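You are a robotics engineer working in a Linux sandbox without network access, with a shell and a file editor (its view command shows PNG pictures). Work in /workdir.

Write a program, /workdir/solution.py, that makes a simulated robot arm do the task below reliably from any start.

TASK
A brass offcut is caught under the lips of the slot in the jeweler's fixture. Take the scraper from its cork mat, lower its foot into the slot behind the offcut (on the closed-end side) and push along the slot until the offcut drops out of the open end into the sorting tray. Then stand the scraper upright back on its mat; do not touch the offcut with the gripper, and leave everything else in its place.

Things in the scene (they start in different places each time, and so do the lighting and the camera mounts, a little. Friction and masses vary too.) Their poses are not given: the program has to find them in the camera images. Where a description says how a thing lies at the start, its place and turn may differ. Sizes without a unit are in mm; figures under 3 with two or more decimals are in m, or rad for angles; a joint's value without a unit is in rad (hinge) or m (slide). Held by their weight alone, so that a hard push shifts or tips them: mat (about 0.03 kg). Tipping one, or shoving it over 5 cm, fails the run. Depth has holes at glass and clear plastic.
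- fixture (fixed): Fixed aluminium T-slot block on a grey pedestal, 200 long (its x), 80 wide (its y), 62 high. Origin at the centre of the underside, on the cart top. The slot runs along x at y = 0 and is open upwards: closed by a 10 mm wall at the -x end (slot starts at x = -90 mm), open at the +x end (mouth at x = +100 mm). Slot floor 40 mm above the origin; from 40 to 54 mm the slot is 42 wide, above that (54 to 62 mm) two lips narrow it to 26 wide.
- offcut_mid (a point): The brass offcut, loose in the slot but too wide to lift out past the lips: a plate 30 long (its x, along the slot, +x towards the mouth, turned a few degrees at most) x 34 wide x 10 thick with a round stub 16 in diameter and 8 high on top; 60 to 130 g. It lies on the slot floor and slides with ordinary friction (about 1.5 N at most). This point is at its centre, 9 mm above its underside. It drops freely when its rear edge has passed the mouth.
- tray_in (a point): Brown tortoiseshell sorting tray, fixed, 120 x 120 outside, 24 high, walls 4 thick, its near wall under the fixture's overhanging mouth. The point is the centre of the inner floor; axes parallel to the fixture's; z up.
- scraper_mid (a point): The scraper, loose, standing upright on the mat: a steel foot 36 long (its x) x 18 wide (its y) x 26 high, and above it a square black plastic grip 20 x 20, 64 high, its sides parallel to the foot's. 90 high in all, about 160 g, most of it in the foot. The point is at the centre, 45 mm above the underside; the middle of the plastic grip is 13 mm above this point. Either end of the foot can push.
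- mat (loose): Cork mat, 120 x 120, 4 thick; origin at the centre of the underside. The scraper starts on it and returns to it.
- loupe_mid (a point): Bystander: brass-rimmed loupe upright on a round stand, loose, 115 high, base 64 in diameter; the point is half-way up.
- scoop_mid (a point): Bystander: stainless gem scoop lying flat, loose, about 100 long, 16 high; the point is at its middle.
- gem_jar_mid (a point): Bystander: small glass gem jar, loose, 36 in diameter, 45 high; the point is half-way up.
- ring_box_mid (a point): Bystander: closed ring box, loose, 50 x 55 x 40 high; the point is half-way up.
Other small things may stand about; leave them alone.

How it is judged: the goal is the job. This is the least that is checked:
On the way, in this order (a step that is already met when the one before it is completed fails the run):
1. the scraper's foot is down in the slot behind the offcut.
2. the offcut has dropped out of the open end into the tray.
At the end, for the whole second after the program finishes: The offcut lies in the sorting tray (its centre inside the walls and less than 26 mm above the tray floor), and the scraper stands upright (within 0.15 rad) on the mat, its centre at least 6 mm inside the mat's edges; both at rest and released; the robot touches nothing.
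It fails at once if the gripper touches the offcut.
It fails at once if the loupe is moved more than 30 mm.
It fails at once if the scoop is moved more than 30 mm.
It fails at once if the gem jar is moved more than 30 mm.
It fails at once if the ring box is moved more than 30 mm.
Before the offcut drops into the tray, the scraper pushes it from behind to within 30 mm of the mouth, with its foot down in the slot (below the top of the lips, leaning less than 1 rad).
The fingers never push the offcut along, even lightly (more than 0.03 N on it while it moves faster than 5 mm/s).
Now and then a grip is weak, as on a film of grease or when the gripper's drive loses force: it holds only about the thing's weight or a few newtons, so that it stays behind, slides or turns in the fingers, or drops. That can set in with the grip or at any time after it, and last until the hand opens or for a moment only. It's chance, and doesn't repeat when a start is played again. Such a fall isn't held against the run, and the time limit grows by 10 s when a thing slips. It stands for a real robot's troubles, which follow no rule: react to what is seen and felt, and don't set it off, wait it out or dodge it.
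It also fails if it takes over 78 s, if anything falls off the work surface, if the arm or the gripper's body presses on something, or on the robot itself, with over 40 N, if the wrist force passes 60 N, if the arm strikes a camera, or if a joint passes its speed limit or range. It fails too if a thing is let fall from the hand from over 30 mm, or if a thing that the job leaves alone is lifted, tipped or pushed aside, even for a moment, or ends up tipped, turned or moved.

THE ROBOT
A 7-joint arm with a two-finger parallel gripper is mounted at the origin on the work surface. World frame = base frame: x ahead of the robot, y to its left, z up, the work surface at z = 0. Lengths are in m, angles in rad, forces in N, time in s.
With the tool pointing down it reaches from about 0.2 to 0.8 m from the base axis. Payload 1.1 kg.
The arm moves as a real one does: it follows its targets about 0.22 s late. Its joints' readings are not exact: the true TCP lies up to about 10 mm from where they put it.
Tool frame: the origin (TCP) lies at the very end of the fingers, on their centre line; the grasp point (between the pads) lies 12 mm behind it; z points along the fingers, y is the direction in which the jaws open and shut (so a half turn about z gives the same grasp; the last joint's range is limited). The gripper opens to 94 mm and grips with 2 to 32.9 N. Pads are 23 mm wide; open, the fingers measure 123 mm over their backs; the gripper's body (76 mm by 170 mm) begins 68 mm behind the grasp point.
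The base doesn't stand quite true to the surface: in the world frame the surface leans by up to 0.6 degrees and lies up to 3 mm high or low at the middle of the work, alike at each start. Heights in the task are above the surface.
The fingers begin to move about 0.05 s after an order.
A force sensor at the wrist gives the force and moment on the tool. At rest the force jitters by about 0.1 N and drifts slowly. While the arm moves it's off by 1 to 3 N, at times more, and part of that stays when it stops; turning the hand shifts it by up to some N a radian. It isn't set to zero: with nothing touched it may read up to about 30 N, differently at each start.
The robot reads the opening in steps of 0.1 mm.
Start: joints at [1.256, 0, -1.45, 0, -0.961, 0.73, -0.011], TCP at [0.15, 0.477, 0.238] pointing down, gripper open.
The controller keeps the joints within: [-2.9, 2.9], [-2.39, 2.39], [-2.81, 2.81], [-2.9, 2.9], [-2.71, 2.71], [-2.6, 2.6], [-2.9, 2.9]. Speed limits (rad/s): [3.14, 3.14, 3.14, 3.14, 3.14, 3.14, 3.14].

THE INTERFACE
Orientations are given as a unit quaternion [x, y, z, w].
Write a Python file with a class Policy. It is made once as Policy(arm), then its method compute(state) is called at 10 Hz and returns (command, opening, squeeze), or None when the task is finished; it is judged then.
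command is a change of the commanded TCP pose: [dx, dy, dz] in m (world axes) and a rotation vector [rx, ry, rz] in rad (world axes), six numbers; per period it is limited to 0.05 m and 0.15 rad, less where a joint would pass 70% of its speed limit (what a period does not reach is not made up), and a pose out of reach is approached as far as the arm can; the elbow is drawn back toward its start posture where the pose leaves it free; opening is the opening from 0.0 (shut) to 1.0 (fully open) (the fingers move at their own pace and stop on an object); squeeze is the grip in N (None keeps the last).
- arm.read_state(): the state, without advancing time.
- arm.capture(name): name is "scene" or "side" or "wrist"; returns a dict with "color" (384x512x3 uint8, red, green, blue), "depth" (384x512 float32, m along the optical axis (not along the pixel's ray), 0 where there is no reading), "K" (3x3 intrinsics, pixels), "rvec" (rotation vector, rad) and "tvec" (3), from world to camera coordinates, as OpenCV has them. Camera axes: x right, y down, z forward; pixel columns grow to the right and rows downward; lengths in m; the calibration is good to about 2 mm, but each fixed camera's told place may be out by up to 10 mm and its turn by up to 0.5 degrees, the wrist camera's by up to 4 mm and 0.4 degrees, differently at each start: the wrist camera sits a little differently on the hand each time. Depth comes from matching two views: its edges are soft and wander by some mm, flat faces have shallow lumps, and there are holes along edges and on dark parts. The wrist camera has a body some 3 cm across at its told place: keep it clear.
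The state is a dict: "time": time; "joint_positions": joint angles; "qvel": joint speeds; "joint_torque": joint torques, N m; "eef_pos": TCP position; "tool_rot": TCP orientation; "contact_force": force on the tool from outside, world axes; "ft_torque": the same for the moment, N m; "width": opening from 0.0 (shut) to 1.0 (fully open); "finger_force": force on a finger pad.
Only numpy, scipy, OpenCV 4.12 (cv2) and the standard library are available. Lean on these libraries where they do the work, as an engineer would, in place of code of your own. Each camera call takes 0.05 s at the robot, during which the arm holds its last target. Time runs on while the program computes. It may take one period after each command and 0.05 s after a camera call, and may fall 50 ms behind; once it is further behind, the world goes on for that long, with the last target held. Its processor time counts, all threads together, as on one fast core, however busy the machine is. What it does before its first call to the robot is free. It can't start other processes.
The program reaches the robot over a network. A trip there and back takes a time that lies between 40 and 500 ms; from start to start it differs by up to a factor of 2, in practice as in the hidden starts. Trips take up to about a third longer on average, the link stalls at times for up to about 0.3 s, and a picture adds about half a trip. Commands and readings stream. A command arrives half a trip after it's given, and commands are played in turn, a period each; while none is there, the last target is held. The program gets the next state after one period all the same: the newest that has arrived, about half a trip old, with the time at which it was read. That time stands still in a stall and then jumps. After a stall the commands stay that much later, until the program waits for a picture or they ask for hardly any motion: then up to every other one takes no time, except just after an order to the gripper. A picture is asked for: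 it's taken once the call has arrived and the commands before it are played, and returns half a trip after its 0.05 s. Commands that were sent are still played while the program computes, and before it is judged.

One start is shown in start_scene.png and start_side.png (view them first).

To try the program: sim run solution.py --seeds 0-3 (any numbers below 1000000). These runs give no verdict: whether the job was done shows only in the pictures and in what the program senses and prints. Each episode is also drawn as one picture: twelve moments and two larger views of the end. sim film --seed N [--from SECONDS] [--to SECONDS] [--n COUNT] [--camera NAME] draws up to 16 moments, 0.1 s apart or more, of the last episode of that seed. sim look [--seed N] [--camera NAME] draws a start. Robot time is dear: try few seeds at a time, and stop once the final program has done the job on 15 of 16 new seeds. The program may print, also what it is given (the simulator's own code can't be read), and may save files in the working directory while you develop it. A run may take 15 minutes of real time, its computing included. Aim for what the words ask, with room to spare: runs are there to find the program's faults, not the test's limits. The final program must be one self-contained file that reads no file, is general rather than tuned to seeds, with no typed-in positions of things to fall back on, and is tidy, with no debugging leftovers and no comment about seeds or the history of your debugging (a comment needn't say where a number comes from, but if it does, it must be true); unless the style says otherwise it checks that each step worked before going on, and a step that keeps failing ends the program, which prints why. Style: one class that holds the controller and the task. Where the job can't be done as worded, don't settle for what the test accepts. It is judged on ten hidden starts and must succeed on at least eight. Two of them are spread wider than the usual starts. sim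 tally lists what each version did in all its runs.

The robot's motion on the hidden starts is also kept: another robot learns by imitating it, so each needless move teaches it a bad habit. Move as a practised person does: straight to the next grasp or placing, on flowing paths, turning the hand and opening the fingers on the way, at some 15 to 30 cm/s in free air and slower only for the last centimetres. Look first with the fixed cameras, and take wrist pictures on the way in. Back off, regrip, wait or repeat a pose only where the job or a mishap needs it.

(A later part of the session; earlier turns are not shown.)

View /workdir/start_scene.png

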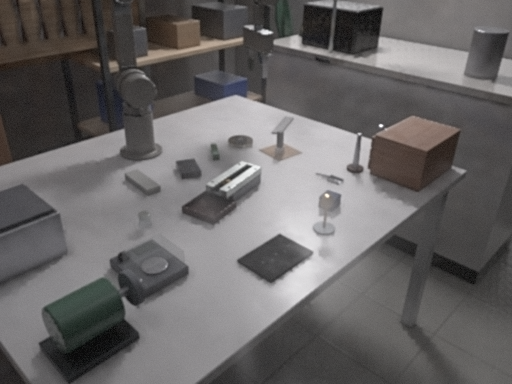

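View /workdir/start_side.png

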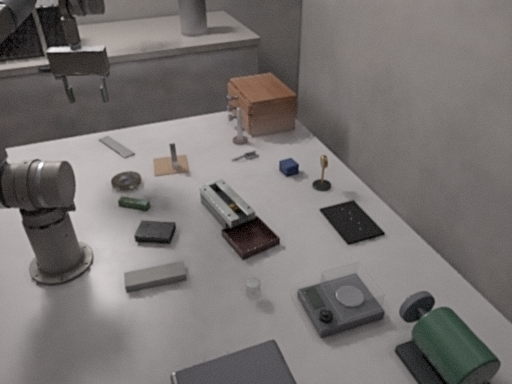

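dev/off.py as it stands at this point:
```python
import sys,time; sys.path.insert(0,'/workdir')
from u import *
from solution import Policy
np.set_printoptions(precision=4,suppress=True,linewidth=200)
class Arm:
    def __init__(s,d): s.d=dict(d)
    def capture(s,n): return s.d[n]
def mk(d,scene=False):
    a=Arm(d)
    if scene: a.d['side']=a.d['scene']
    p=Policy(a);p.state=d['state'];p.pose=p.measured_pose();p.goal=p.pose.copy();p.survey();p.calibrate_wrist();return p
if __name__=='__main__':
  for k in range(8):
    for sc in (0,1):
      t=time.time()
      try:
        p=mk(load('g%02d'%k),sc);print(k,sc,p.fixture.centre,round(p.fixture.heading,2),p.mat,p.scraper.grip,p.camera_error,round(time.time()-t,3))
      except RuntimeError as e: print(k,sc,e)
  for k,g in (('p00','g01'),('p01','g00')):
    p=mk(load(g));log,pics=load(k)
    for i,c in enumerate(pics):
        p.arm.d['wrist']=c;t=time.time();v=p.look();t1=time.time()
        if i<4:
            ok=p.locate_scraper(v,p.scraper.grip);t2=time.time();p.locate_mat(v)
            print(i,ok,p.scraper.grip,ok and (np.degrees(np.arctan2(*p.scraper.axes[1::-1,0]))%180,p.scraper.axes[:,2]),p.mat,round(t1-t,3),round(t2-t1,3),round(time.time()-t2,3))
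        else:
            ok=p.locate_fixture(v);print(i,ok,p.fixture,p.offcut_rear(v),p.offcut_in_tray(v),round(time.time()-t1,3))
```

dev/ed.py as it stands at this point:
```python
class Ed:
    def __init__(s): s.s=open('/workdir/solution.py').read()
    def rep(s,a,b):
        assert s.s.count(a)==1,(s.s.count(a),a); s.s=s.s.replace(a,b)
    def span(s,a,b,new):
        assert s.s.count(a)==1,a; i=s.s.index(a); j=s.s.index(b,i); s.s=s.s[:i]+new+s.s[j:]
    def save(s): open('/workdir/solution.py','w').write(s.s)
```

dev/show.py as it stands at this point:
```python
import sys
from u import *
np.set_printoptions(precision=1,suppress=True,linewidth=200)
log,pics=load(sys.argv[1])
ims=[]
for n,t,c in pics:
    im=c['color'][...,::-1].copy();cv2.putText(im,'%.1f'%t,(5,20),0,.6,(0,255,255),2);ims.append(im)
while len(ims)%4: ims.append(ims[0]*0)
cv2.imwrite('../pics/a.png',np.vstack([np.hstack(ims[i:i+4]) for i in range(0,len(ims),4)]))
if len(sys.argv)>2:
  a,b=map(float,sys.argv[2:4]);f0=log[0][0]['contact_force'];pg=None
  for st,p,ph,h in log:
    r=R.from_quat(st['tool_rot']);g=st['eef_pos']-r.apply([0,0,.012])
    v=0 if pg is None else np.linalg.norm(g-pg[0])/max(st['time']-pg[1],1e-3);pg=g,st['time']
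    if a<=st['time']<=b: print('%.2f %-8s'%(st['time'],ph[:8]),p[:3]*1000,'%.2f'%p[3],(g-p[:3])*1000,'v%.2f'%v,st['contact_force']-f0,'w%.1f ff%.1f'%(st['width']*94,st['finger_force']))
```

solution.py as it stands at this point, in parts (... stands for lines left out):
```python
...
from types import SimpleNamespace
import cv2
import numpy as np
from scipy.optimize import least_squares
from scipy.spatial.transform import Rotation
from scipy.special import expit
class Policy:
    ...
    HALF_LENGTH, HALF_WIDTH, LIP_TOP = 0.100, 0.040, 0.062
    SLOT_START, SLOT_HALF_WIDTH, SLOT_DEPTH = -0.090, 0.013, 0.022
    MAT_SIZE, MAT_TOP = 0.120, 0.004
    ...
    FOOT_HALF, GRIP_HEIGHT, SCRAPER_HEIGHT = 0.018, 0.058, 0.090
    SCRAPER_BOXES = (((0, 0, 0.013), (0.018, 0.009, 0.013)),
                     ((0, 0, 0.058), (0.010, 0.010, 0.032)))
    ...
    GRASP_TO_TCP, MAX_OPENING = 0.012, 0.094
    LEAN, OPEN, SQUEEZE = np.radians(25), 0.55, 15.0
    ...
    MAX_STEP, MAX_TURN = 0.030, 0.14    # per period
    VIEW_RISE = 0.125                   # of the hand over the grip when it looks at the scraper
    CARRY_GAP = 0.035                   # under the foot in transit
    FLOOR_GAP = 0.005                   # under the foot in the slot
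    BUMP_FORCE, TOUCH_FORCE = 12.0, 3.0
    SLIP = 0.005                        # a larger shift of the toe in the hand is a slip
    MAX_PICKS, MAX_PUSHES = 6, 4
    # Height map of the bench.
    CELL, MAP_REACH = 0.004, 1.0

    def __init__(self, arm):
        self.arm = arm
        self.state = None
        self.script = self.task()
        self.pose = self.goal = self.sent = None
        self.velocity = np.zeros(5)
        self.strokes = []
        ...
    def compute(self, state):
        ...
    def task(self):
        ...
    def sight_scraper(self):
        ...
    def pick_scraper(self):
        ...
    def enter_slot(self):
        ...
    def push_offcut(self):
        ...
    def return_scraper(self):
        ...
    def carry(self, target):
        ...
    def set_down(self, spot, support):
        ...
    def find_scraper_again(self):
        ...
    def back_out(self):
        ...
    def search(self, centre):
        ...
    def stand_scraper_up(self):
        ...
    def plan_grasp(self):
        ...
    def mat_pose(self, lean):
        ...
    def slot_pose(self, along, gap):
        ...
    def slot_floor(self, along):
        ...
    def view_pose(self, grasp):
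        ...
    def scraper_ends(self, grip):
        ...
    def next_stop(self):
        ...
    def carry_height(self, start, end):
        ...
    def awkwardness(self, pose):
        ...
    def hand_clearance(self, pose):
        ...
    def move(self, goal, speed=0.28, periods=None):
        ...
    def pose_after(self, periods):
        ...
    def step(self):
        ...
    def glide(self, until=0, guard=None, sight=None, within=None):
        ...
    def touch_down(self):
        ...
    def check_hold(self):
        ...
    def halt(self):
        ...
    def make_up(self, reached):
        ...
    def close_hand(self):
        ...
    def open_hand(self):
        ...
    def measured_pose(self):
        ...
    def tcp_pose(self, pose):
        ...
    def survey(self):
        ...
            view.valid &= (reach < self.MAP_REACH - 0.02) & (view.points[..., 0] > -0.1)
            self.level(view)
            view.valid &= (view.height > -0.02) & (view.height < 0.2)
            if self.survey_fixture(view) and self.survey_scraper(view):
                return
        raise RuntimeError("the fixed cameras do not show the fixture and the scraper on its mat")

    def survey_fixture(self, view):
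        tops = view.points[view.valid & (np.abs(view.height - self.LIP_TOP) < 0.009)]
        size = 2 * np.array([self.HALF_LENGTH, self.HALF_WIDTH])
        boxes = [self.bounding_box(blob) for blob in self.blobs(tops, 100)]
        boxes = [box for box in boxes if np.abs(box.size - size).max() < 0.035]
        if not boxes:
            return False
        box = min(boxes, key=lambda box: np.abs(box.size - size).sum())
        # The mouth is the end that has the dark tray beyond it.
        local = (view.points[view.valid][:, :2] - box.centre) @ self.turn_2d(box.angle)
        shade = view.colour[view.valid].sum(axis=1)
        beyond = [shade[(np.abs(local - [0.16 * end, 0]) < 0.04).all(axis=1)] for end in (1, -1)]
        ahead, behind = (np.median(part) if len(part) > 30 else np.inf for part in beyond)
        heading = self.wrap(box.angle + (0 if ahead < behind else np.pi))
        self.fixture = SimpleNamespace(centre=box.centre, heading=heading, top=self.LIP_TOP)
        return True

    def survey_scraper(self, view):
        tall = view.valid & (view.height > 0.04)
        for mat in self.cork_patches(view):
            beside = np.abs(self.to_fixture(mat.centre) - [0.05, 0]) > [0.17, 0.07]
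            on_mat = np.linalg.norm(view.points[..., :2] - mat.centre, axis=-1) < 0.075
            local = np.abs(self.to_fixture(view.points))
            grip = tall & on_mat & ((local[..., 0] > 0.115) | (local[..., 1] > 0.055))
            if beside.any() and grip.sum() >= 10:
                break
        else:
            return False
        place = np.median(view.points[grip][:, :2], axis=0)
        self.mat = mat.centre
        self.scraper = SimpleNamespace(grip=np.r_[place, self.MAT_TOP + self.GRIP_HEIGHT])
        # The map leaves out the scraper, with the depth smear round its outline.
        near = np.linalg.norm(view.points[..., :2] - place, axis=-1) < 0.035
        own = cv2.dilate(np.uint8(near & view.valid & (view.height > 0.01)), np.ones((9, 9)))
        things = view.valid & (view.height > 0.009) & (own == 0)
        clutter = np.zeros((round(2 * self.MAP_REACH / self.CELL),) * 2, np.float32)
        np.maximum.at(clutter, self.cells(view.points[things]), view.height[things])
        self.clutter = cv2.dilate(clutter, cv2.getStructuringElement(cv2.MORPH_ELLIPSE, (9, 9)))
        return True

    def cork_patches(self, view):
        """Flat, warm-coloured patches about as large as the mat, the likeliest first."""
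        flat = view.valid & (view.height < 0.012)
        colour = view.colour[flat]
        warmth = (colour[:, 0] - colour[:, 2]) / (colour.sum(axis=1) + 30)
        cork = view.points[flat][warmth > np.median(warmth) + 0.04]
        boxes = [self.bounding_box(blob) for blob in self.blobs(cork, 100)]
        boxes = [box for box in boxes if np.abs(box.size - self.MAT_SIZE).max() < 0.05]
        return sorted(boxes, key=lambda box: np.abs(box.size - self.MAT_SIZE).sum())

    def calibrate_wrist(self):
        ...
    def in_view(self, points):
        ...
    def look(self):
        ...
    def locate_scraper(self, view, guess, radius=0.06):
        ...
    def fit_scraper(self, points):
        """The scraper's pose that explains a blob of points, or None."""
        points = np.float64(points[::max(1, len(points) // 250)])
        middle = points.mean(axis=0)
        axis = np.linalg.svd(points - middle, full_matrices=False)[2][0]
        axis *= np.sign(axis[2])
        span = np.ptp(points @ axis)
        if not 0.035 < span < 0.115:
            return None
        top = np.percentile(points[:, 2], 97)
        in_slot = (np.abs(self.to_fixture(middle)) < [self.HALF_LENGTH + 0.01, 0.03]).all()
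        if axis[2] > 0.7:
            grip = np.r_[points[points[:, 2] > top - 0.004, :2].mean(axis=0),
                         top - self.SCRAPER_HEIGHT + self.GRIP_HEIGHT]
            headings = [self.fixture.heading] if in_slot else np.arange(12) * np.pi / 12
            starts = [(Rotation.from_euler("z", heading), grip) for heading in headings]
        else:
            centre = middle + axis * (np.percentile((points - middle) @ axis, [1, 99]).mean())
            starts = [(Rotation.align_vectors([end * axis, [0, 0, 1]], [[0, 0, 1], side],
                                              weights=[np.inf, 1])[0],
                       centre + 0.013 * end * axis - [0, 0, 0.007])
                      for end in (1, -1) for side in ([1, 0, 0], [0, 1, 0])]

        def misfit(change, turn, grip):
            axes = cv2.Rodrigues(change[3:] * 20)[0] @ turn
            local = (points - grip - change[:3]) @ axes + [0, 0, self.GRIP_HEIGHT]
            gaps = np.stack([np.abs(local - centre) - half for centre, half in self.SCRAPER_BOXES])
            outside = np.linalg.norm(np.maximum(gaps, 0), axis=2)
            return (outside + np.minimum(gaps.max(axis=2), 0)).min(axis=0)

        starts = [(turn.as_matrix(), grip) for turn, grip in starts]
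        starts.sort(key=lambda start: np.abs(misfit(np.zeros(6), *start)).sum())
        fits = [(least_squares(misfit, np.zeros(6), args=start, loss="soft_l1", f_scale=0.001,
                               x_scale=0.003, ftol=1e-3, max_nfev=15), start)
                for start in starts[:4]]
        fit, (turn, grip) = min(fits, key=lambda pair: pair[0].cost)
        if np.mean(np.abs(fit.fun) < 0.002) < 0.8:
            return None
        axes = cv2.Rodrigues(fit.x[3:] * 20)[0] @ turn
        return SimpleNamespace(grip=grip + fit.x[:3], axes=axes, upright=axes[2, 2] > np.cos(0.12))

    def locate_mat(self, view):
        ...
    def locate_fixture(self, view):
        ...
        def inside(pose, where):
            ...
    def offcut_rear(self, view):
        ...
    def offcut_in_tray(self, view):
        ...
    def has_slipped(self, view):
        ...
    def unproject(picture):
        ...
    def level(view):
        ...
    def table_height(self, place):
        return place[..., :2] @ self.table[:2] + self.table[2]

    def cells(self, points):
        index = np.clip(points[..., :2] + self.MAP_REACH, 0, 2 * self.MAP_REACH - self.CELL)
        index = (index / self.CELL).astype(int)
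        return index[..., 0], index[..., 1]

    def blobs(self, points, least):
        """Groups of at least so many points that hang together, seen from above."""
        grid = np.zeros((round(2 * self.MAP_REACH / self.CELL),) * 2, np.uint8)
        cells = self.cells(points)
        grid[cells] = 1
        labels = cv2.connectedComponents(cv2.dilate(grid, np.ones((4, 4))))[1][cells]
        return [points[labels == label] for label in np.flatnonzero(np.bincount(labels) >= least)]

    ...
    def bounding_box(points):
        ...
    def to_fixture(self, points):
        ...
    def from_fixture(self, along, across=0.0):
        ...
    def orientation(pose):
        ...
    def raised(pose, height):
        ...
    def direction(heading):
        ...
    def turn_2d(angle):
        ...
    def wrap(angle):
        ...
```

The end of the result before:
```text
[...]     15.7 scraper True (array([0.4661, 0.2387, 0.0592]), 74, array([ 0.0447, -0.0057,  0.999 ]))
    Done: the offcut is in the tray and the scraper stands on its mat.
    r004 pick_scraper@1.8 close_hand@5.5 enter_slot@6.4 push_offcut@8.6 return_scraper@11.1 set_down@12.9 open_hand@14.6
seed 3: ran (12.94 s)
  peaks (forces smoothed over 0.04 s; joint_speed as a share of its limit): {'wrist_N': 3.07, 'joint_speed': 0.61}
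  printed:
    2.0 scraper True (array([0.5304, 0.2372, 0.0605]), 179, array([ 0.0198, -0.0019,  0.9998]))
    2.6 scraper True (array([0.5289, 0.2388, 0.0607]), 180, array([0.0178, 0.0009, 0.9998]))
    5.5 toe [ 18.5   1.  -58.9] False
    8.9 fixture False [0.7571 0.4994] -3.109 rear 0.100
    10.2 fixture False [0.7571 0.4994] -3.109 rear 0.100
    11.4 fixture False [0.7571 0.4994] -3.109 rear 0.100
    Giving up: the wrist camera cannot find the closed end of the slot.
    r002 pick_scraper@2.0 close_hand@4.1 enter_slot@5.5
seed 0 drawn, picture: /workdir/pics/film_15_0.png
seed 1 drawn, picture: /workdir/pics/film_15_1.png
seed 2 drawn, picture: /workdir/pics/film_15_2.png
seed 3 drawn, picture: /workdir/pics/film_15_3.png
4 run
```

```bash
cd /workdir/dev; python3 - <<'E'
from off import *
rows=[]
for k in('r001','r002'):
    log,pics=load(k);c=pics[0][2];p=Policy(None);v=p.unproject(c)
    v.valid&=(np.linalg.norm(v.points[...,:2],axis=-1)<.98)&(v.points[...,0]>-.1);p.level(v);v.valid&=(v.height>-.02)&(v.height<.2)
    m=v.valid&(abs(v.height-.062)<.009)
    print(k,[(len(b),p.bounding_box(b)) for b in p.blobs(v.points[m],100)])
    print(p.cork_patches(v))
    col=v.colour;w=(col[...,0]-col[...,2])/(col.sum(-1)+30);flat=v.valid&(v.height<.012)
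    im=c['color'][...,::-1].copy();im[m]=(0,255,0);im[flat&(w>np.median(w[flat])+.04)]=(255,0,0)
    rows.append(np.hstack([c['color'][...,::-1],im,hv(c)]))
cv2.imwrite('../pics/a.png',np.vstack(rows))
E
```

View /workdir/pics/a.png

```text
r001 [(263, namespace(centre=array([ 0.013 , -0.0201]), size=array([0.1122, 0.0706]), angle=np.float64(0.4558108729485037))), (897, namespace(centre=array([ 0.5863, -0.0239]), size=array([0.2083, 0.0852]), angle=np.float64(1.8201825875951323))), (202, namespace(centre=array([0.7593, 0.4849]), size=array([0.205 , 0.0731]), angle=np.float64(0.056541623037742746))), (146, namespace(centre=array([ 0.6969, -0.5648]), size=array([0.167 , 0.0416]), angle=np.float64(1.343456246130555)))]
[namespace(centre=array([ 0.6268, -0.1556]), size=array([0.1281, 0.119 ]), angle=np.float64(0.27851946213672346)), namespace(centre=array([0.3743, 0.3862]), size=array([0.1335, 0.1235]), angle=np.float64(1.5645827724975783))]
r002 [(253, namespace(centre=array([ 0.002 , -0.0147]), size=array([0.1068, 0.0777]), angle=np.float64(0.05954298061912683))), (1030, namespace(centre=array([ 0.5727, -0.0823]), size=array([0.2111, 0.0882]), angle=np.float64(1.6247882643721328))), (210, namespace(centre=array([0.7571, 0.4994]), size=array([0.1995, 0.0764]), angle=np.float64(0.032927063643414495)))]
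[namespace(centre=array([0.5561, 0.2752]), size=array([0.1279, 0.125 ]), angle=np.float64(1.774166010211978))]
```

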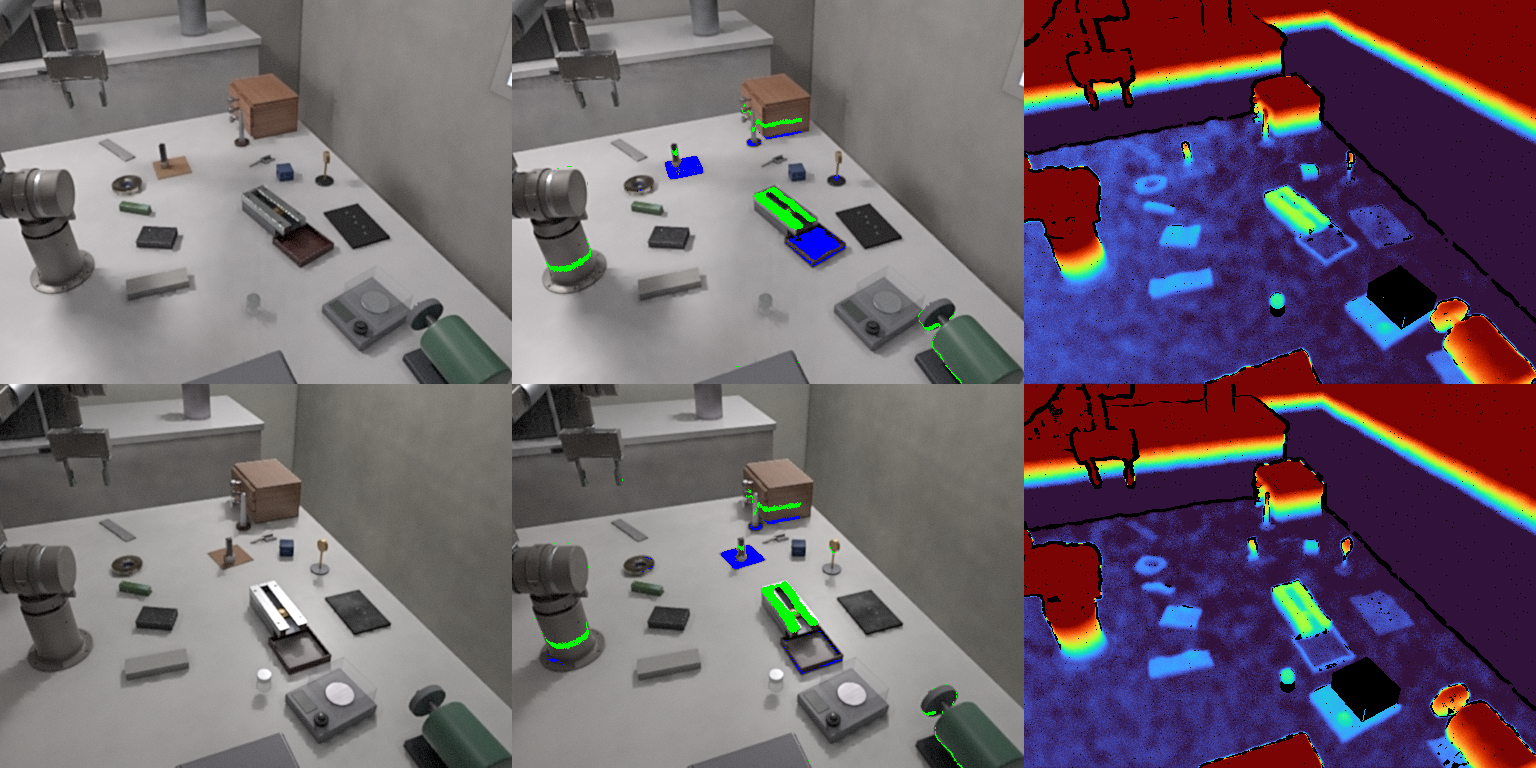

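```bash
cd /workdir/dev; python3 - <<'E'
from ed import Ed
e=Ed()
e.span('''    def survey_fixture''','''        place = np.median(view.points[grip]''','''    def survey_fixture(self, view):
        skyline = self.height_map(view, view.valid, 5)
        level = view.points[view.valid & (np.abs(view.height - self.LIP_TOP) < 0.009)]
        tops = level[skyline[self.cells(level)] < self.LIP_TOP + 0.015]
        size = 2 * np.array([self.HALF_LENGTH, self.HALF_WIDTH])
        boxes = map(self.bounding_box, sorted(self.blobs(tops, 150), key=len, reverse=True))
        box = next((box for box in boxes if np.abs(box.size - size).max() < 0.035), None)
        if box is None:
            return False
        # The mouth is the end that has the tray's rim beyond it.
        rim = np.concatenate([np.linspace(start, end, 10) for start, end in (
            ((0.11, 0.058), (0.20, 0.058)), ((0.11, -0.058), (0.20, -0.058)),
            ((0.20, -0.058), (0.20, 0.058)))]) @ self.turn_2d(box.angle).T
        ahead, behind = (np.mean(np.abs(skyline[self.cells(box.centre + end * rim)] - 0.022) < 0.012)
                         for end in (1, -1))
        heading = self.wrap(box.angle + (0 if ahead > behind else np.pi))
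        self.fixture = SimpleNamespace(centre=box.centre, heading=heading, top=self.LIP_TOP)
        return abs(ahead - behind) > 0.15

    def survey_scraper(self, view):
        off_fixture = (np.abs(self.to_fixture(view.points)) > [0.115, 0.055]).any(axis=-1)
        tall = view.valid & off_fixture & (view.height > 0.04) & (view.height < 0.1)
        for mat in self.cork_patches(view):
            is_tray = np.linalg.norm(mat.centre - self.from_fixture(0.15)) < 0.06
            grip = tall & (np.linalg.norm(view.points[..., :2] - mat.centre, axis=-1) < 0.075)
            if not is_tray and grip.sum() >= 10:
                break
        else:
            return False
''')
e.span('''        things = view.valid''','''    def cork_patches''','''        self.clutter = self.height_map(view, view.valid & (view.height > 0.009) & (own == 0), 9)
        return True

''')
e.rep('''    def blobs(self''','''    def height_map(self, view, chosen, spread):
        """The greatest height of the chosen points round each cell, over `spread` cells."""
        grid = np.zeros((self.MAP_CELLS, self.MAP_CELLS), np.float32)
        np.maximum.at(grid, self.cells(view.points[chosen]), view.height[chosen])
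        return cv2.dilate(grid, cv2.getStructuringElement(cv2.MORPH_ELLIPSE, (spread, spread)))

    def blobs(self''')
e.rep("np.zeros((round(2 * self.MAP_REACH / self.CELL),) * 2, np.uint8)","np.zeros((self.MAP_CELLS, self.MAP_CELLS), np.uint8)")
e.rep("    CELL, MAP_REACH = 0.004, 1.0\n","    CELL, MAP_REACH = 0.004, 1.0\n    MAP_CELLS = round(2 * MAP_REACH / CELL)\n")
e.rep("        if not 0.035 < span < 0.115:","        if not (0.035 if axis[2] > 0.7 else 0.075) < span < 0.105:")
e.save()
E
cat > sv.py <<'E'
from off import *
import glob,os
S=[]
for k in range(8):
    d=load('g%02d'%k);S+=[('g%d side'%k,d['side']),('g%d scene'%k,d['scene'])]
for f in sorted(glob.glob('../data/r*.pkl')):
    k=os.path.basename(f)[:-4];S+=[(k+n,c) for n,t,c in load(k)[1] if n!='wrist']
for n,c in S:
    p=Policy(Arm({'side':c,'scene':c}));t=time.time()
    try:
        p.survey();t=time.time()-t;v=p.unproject(c);p.level(v);v.valid&=(v.height>-.02)&(v.height<.2);sk=p.height_map(v,v.valid,5)
        rim=np.concatenate([np.linspace(a,b,10) for a,b in (((.11,.058),(.2,.058)),((.11,-.058),(.2,-.058)),((.2,-.058),(.2,.058)))])@p.turn_2d(p.fixture.heading).T
        print(n,p.fixture.centre,round(p.fixture.heading,2),p.mat,p.scraper.grip[:2],[float(np.mean(abs(sk[p.cells(p.fixture.centre+e*rim)]-.022)<.012).round(2)) for e in(1,-1)],round(t,3))
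    except RuntimeError as e: print(n,e)
E
OMP_NUM_THREADS=1 python3 sv.py; python3 show.py r004 0 9
```

View /workdir/pics/a.png

```text
g0 side [0.4621 0.0574] -1.86 [0.394  0.3405] [0.4227 0.3177] [1.0, 0.13] 0.064
g0 scene [0.4629 0.0589] -1.89 [0.4013 0.3433] [0.4252 0.3265] [0.63, 0.0] 0.047
g1 side [ 0.5844 -0.0222] -1.33 [0.3744 0.3852] [0.3544 0.3949] [1.0, 0.13] 0.057
g1 scene [ 0.5833 -0.0142] -1.28 [0.3758 0.389 ] [0.3475 0.4058] [1.0, 0.3] 0.046
g2 side [ 0.5734 -0.0816] -1.53 [0.5542 0.2767] [0.5369 0.2427] [1.0, 0.2] 0.048
g2 scene [ 0.5635 -0.0853] -1.53 [0.5439 0.2814] [0.5332 0.2375] [1.0, 0.13] 0.05
g3 side [0.5987 0.0695] -1.82 [0.4786 0.2548] [0.4704 0.2246] [1.0, 0.33] 0.053
g3 scene [0.5873 0.0654] -1.84 [0.4642 0.2474] [0.4597 0.2211] [1.0, 0.27] 0.059
g4 side [ 0.6441 -0.0253] -1.81 [0.5151 0.2074] [0.544  0.2068] [0.93, 0.17] 0.066
g4 scene [ 0.6468 -0.023 ] -1.8 [0.5182 0.2044] [0.5465 0.2124] [1.0, 0.17] 0.049
g5 side [ 0.6441 -0.0572] -1.69 [0.4648 0.269 ] [0.4355 0.2783] [1.0, 0.2] 0.053
g5 scene [ 0.6444 -0.0632] -1.64 [0.4601 0.2564] [0.4368 0.2696] [0.87, 0.13] 0.051
g6 side [0.6097 0.021 ] -1.75 [0.3437 0.3015] [0.3521 0.3139] [1.0, 0.27] 0.05
g6 scene [0.616  0.0219] -1.69 [0.3527 0.3085] [0.3636 0.3258] [0.83, 0.3] 0.047
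g7 side [ 0.6363 -0.0966] -1.64 [0.3707 0.3966] [0.4002 0.3724] [1.0, 0.1] 0.058
g7 scene [ 0.6347 -0.1043] -1.6 [0.3633 0.3852] [0.3949 0.3736] [1.0, 0.07] 0.048
r000side [0.4601 0.06  ] -1.86 [0.3933 0.3356] [0.4195 0.3181] [0.93, 0.2] 0.051
r001side [ 0.5863 -0.0239] -1.32 [0.3743 0.3862] [0.3534 0.3974] [1.0, 0.1] 0.064
r002side [ 0.5727 -0.0823] -1.52 [0.5561 0.2752] [0.5384 0.24  ] [1.0, 0.17] 0.053
r003side [0.4601 0.06  ] -1.86 [0.3933 0.3356] [0.4195 0.3181] [0.93, 0.2] 0.054
r004side [0.5998 0.0703] -1.8 [0.4786 0.2548] [0.4703 0.2211] [1.0, 0.27] 0.049
0.00 start    [150.9 475.4 249.4] 1.26 [-1.6  1.3  0.3] v0.00 [0. 0. 0.] w94.0 ff0.0
0.42 start    [155.4 471.5 248.4] 1.26 [-6.   5.2  1.2] v0.00 [-0.1 -0.   0. ] w94.0 ff0.0
0.53 start    [162.6 465.4 247. ] 1.25 [-13.2  11.3   2.7] v0.00 [-0.1 -0.1  0. ] w87.1 ff0.0
0.62 start    [172.1 457.2 245. ] 1.23 [-22.7  19.5   4.6] v0.00 [ 0. -0. -0.] w68.6 ff0.0
0.72 start    [183.8 447.2 242.7] 1.21 [-32.9  29.    7. ] v0.01 [-0.3 -0.2  0.1] w54.2 ff0.0
0.82 start    [197.3 435.6 239.9] 1.19 [-41.7  37.5   9.6] v0.06 [0.  0.  0.4] w52.0 ff0.0
0.92 start    [212.5 422.6 236.8] 1.17 [-50.2  45.2  12.1] v0.09 [-0.1 -0.4  0.1] w51.7 ff0.0
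1.02 start    [228.9 408.5 233.5] 1.14 [-56.6  50.2  12.9] v0.13 [-0.  -0.   0.6] w51.7 ff0.0
1.12 start    [246.5 393.4 229.9] 1.11 [-63.   55.2  14.3] v0.15 [-0.1 -0.2  0.3] w51.7 ff0.0
1.23 start    [264.9 377.6 226.1] 1.08 [-68.8  60.1  16.6] v0.17 [-0.8 -0.6  0.2] w51.7 ff0.0
1.32 start    [283.8 361.4 222.3] 1.05 [-73.1  64.2  19.1] v0.19 [-0.4 -0.7 -0.3] w51.7 ff0.0
1.43 start    [303.  344.9 218.4] 1.02 [-76.5  66.8  19.4] v0.21 [ 0.  -0.9 -0.9] w51.7 ff0.0
1.52 start    [322.3 328.5 214.5] 0.99 [-80.5  69.1  18.6] v0.23 [ 0.7  0.3 -0.5] w51.7 ff0.0
1.62 start    [341.2 312.2 210.6] 0.96 [-81.2  67.2  16.1] v0.25 [ 0.  -0.6 -0.9] w51.7 ff0.0
1.73 start    [359.7 296.3 206.8] 0.93 [-81.3  67.1  15.7] v0.25 [ 0.  -0.8 -0.7] w51.7 ff0.0
1.82 pick_scr [377.4 281.2 203.2] 0.89 [-80.   66.2  15.6] v0.25 [ 0.6 -0.  -0.7] w51.7 ff0.0
2.12 pick_scr [394.1 267.1 199.8] 0.83 [-46.7  35.2   8.4] v0.23 [ 0.3 -0.6 -0.4] w51.7 ff0.0
2.23 pick_scr [409.5 254.2 196.6] 0.75 [-55.7  42.9  10.8] v0.08 [-0.6  0.1 -0.2] w51.7 ff0.0
2.32 pick_scr [423.3 242.7 193.8] 0.65 [-61.6  49.8  13.5] v0.10 [-0.6  0.2  0.1] w51.7 ff0.0
2.42 pick_scr [435.3 232.9 191.3] 0.55 [-60.2  49.7  13.8] v0.17 [-1.2  0.3  0.3] w51.7 ff0.0
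2.52 pick_scr [445.2 225.  189.2] 0.43 [-53.8  43.9  12.3] v0.20 [-0.5 -0.5  0.4] w51.7 ff0.0
2.62 pick_scr [452.8 219.2 187.6] 0.30 [-45.4  35.7  10.8] v0.21 [-0.1 -1.   0.2] w51.7 ff0.0
2.73 pick_scr [457.8 215.6 186.6] 0.17 [-36.9  27.9   8.9] v0.18 [ 0.5  0.3 -0.8] w51.7 ff0.0
2.83 pick_scr [459.8 214.6 186.1] 0.03 [-27.2  19.2   6.6] v0.16 [-1.5 -0.8 -0.9] w51.7 ff0.0
2.92 pick_scr [459.9 215.3 186. ] -0.11 [-17.4  10.4   4.2] v0.13 [-0.7  0.1 -0.3] w51.7 ff0.0
3.02 pick_scr [460.  216.  185.9] -0.25 [-10.5   3.9   2.4] v0.10 [-0.3 -1.1 -0. ] w51.7 ff0.0
3.12 pick_scr [460.  216.8 185.8] -0.39 [-5.3 -1.   1.1] v0.07 [-0.5 -0.7 -0.4] w51.7 ff0.0
3.22 pick_scr [460.1 217.5 185.7] -0.53 [-1.2 -3.3  1.4] v0.04 [-0.7 -1.7  0.2] w51.7 ff0.0
3.33 pick_scr [460.1 218.2 185.7] -0.67 [ 0.8 -4.3 -0.6] v0.03 [-0.8 -1.3  0.1] w51.7 ff0.0
3.42 pick_scr [460.2 219.  185.6] -0.81 [ 1.1 -4.8 -1. ] v0.01 [-1.5 -1.   0.2] w51.7 ff0.0
3.52 pick_scr [460.3 219.7 185.5] -0.95 [ 1.2 -5.1 -0.9] v0.01 [-0.9 -0.2  0.5] w51.7 ff0.0
3.62 pick_scr [460.3 220.4 185.4] -1.08 [ 1.4 -5.2 -0.7] v0.01 [-1.8 -1.5  0. ] w51.7 ff0.0
3.73 pick_scr [460.4 221.  185.4] -1.21 [ 1.4 -5.2 -0.7] v0.01 [-2.2 -1.   0.4] w51.7 ff0.0
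3.83 pick_scr [460.4 221.6 185.3] -1.32 [ 1.4 -5.1 -0.6] v0.01 [-2.  -0.3  0.3] w51.7 ff0.0
3.92 pick_scr [460.4 222.2 185.2] -1.42 [ 1.4 -4.9 -0.4] v0.01 [-1.9  0.   0.6] w51.7 ff0.0
4.03 pick_scr [460.3 223.  182. ] -1.51 [ 1.7 -5.1  2.9] v0.01 [-1.7 -0.6 -0.5] w51.7 ff0.0
4.32 pick_scr [459.8 224.2 173.4] -1.59 [ 1.6 -4.8 12.1] v0.01 [-2.3  0.2  0.2] w51.7 ff0.0
4.42 pick_scr [459.1 225.1 160.5] -1.65 [ 2.5 -5.6 24.9] v0.00 [-2.5 -0.   0.3] w51.7 ff0.0
4.51 pick_scr [458.5 225.2 144.8] -1.69 [ 4.  -5.5 39.2] v0.02 [-3.   0.7  0.8] w51.7 ff0.0
4.62 pick_scr [458.1 224.  127.5] -1.71 [ 4.9 -4.6 52.2] v0.04 [-2.2 -0.1  1.1] w51.7 ff0.0
4.72 pick_scr [457.8 221.9 109.9] -1.71 [ 5.8 -3.4 62. ] v0.08 [-1.9  0.   1.2] w51.7 ff0.0
4.82 pick_scr [457.5 219.9  93.2] -1.71 [ 6.1 -2.  67.2] v0.12 [-1.8  1.3  0.2] w51.7 ff0.0
4.92 pick_scr [457.3 218.2  78.6] -1.71 [ 5.7 -0.7 67.1] v0.15 [-2.4  0.1 -0.8] w51.7 ff0.0
5.02 pick_scr [457.1 216.8  67.4] -1.71 [ 6.   0.4 64.7] v0.14 [-2.8  0.5 -0.3] w51.7 ff0.0
5.12 pick_scr [457.  216.1  61. ] -1.71 [ 5.3  1.8 55. ] v0.16 [-2.4 -0.1 -0.4] w51.7 ff0.0
5.22 pick_scr [457.  215.9  59.9] -1.71 [ 3.1  2.1 38.5] v0.18 [-2.3  0.3 -1. ] w51.7 ff0.0
5.32 pick_scr [457.  215.9  59.9] -1.71 [ 1.3  2.2 23.2] v0.15 [-2.1  0.8 -1. ] w51.7 ff0.0
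5.42 pick_scr [457.  215.9  59.9] -1.71 [ 0.   2.2 11.9] v0.11 [-2.9  1.1 -0.2] w51.7 ff0.0
5.52 close_ha [457.  215.9  59.9] -1.71 [-0.7  2.3  5.4] v0.07 [-2.9  0.5  0. ] w51.7 ff0.0
5.62 close_ha [457.  215.9  59.9] -1.71 [-0.6  2.4  2.7] v0.03 [-2.5  0.6  0.1] w51.7 ff0.0
5.72 close_ha [457.  215.9  59.9] -1.71 [-0.4  2.4  1.9] v0.01 [-2.3  0.4  0.2] w46.1 ff0.0
5.82 close_ha [457.  215.9  59.9] -1.71 [-0.4  2.5  1.6] v0.00 [-2.3  0.5  0.2] w28.0 ff0.0
5.92 close_ha [457.  215.9  65.1] -1.71 [-0.1  2.2 -3.7] v0.00 [-3.   1.   0.8] w20.0 ff14.8
6.02 close_ha [457.  215.9  78.5] -1.71 [  0.2   1.7 -17.1] v0.01 [-2.9  1.5  1.3] w20.0 ff14.8
6.12 close_ha [457.  215.9  96.7] -1.71 [  0.4   1.3 -35.4] v0.00 [-2.8  1.6  1.6] w20.0 ff14.8
6.22 close_ha [457.  215.9 116.4] -1.71 [  0.6   1.  -55.1] v0.00 [-2.6  1.5  1.5] w20.0 ff14.8
6.32 close_ha [457.  215.9 134.2] -1.71 [ -2.8   1.1 -71.4] v0.04 [-2.4  0.7 -2.6] w20.0 ff14.9
6.42 enter_sl [460.6 214.7 146.7] -1.71 [ -8.8   2.  -72.9] v0.11 [-3.   0.4 -2.8] w20.0 ff14.9
6.70 enter_sl [470.6 211.2 150.6] -1.71 [-12.1   5.7 -24.2] v0.19 [-1.7  0.8 -1.3] w20.0 ff14.9
6.80 enter_sl [485.6 206.1 150.5] -1.72 [-27.6  10.6 -18.1] v0.06 [-1.6  0.8 -1.8] w20.0 ff14.9
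6.89 enter_sl [504.3 199.7 150.3] -1.73 [-46.7  16.4 -13.7] v0.05 [-2.6  0.6 -1.4] w20.0 ff14.9
7.00 enter_sl [525.1 192.5 150.1] -1.74 [-61.7  22.   -3.5] v0.11 [-2.   0.5 -1.1] w20.0 ff14.9
7.09 enter_sl [546.8 185.  149.9] -1.76 [-75.1  26.9   2.9] v0.12 [-3.1  0.7 -0.9] w20.0 ff14.9
7.19 enter_sl [567.9 177.7 149.7] -1.77 [-83.4  29.5   4.2] v0.14 [-2.4  0.7 -1.5] w20.0 ff14.9
7.30 enter_sl [587.2 171.1 149.5] -1.78 [-84.1  29.7   4.5] v0.18 [-2.2  0.5 -1.1] w20.0 ff14.9
7.40 enter_sl [603.2 165.6 149.3] -1.79 [-80.4  28.4   4.7] v0.21 [-2.7  0.7 -1.8] w20.0 ff14.9
7.50 enter_sl [612.7 157.8 149.2] -1.80 [-69.1  29.1   4.8] v0.22 [-1.9  0.7 -1.8] w20.0 ff14.9
7.80 enter_sl [613.6 146.1 149.2] -1.80 [-18.9  22.9   3.6] v0.18 [-2.1  0.5 -1.4] w20.0 ff14.9
7.90 enter_sl [608.2 133.3 147.4] -1.81 [-8.6 33.8  4.6] v0.05 [-3.   0.4 -1.7] w20.0 ff14.9
7.99 enter_sl [602.6 120.5 142.7] -1.81 [ 1.3 44.   9. ] v0.05 [-3.   1.4 -1.4] w20.0 ff14.9
8.10 enter_sl [598.2 110.6 135.9] -1.82 [11.5 46.3 15.2] v0.09 [-1.4  0.9 -0.5] w20.0 ff14.9
8.20 enter_sl [596.5 106.7 127.8] -1.82 [15.7 39.4 22.9] v0.11 [-1.6  0.7 -0.8] w20.0 ff14.9
8.30 enter_sl [596.5 106.7 119.2] -1.82 [15.  26.5 28.3] v0.13 [-2.   1.1 -1.2] w20.0 ff14.9
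8.40 enter_sl [596.5 106.7 111.1] -1.82 [ 8.9 14.5 30.2] v0.15 [-2.   0.6 -1.7] w20.0 ff14.9
8.50 enter_sl [596.5 106.7 104.3] -1.82 [ 4.3  5.4 30.6] v0.12 [-2.3 -0.3 -1.8] w20.0 ff14.9
8.60 push_off [596.2 105.6  99.6] -1.82 [ 1.9  2.2 28.8] v0.08 [-2.1  0.3 -2.3] w20.0 ff14.9
8.70 push_off [595.5 102.6  97.8] -1.82 [ 0.9  4.8 25.5] v0.05 [-2.2  0.6 -1.8] w20.0 ff14.9
8.80 push_off [594.3  97.9  97.8] -1.82 [ 2.6  9.4 20. ] v0.05 [-1.9  0.4 -1. ] w20.0 ff14.9
8.90 push_off [592.7  91.6  97.8] -1.82 [ 4.  15.3 12.4] v0.08 [-2.   1.  -1.7] w20.0 ff14.9
9.00 push_off [590.8  84.1  97.8] -1.82 [ 5.1 21.6  6.1] v0.06 [-2.8  0.9 -1.8] w20.0 ff14.9
```

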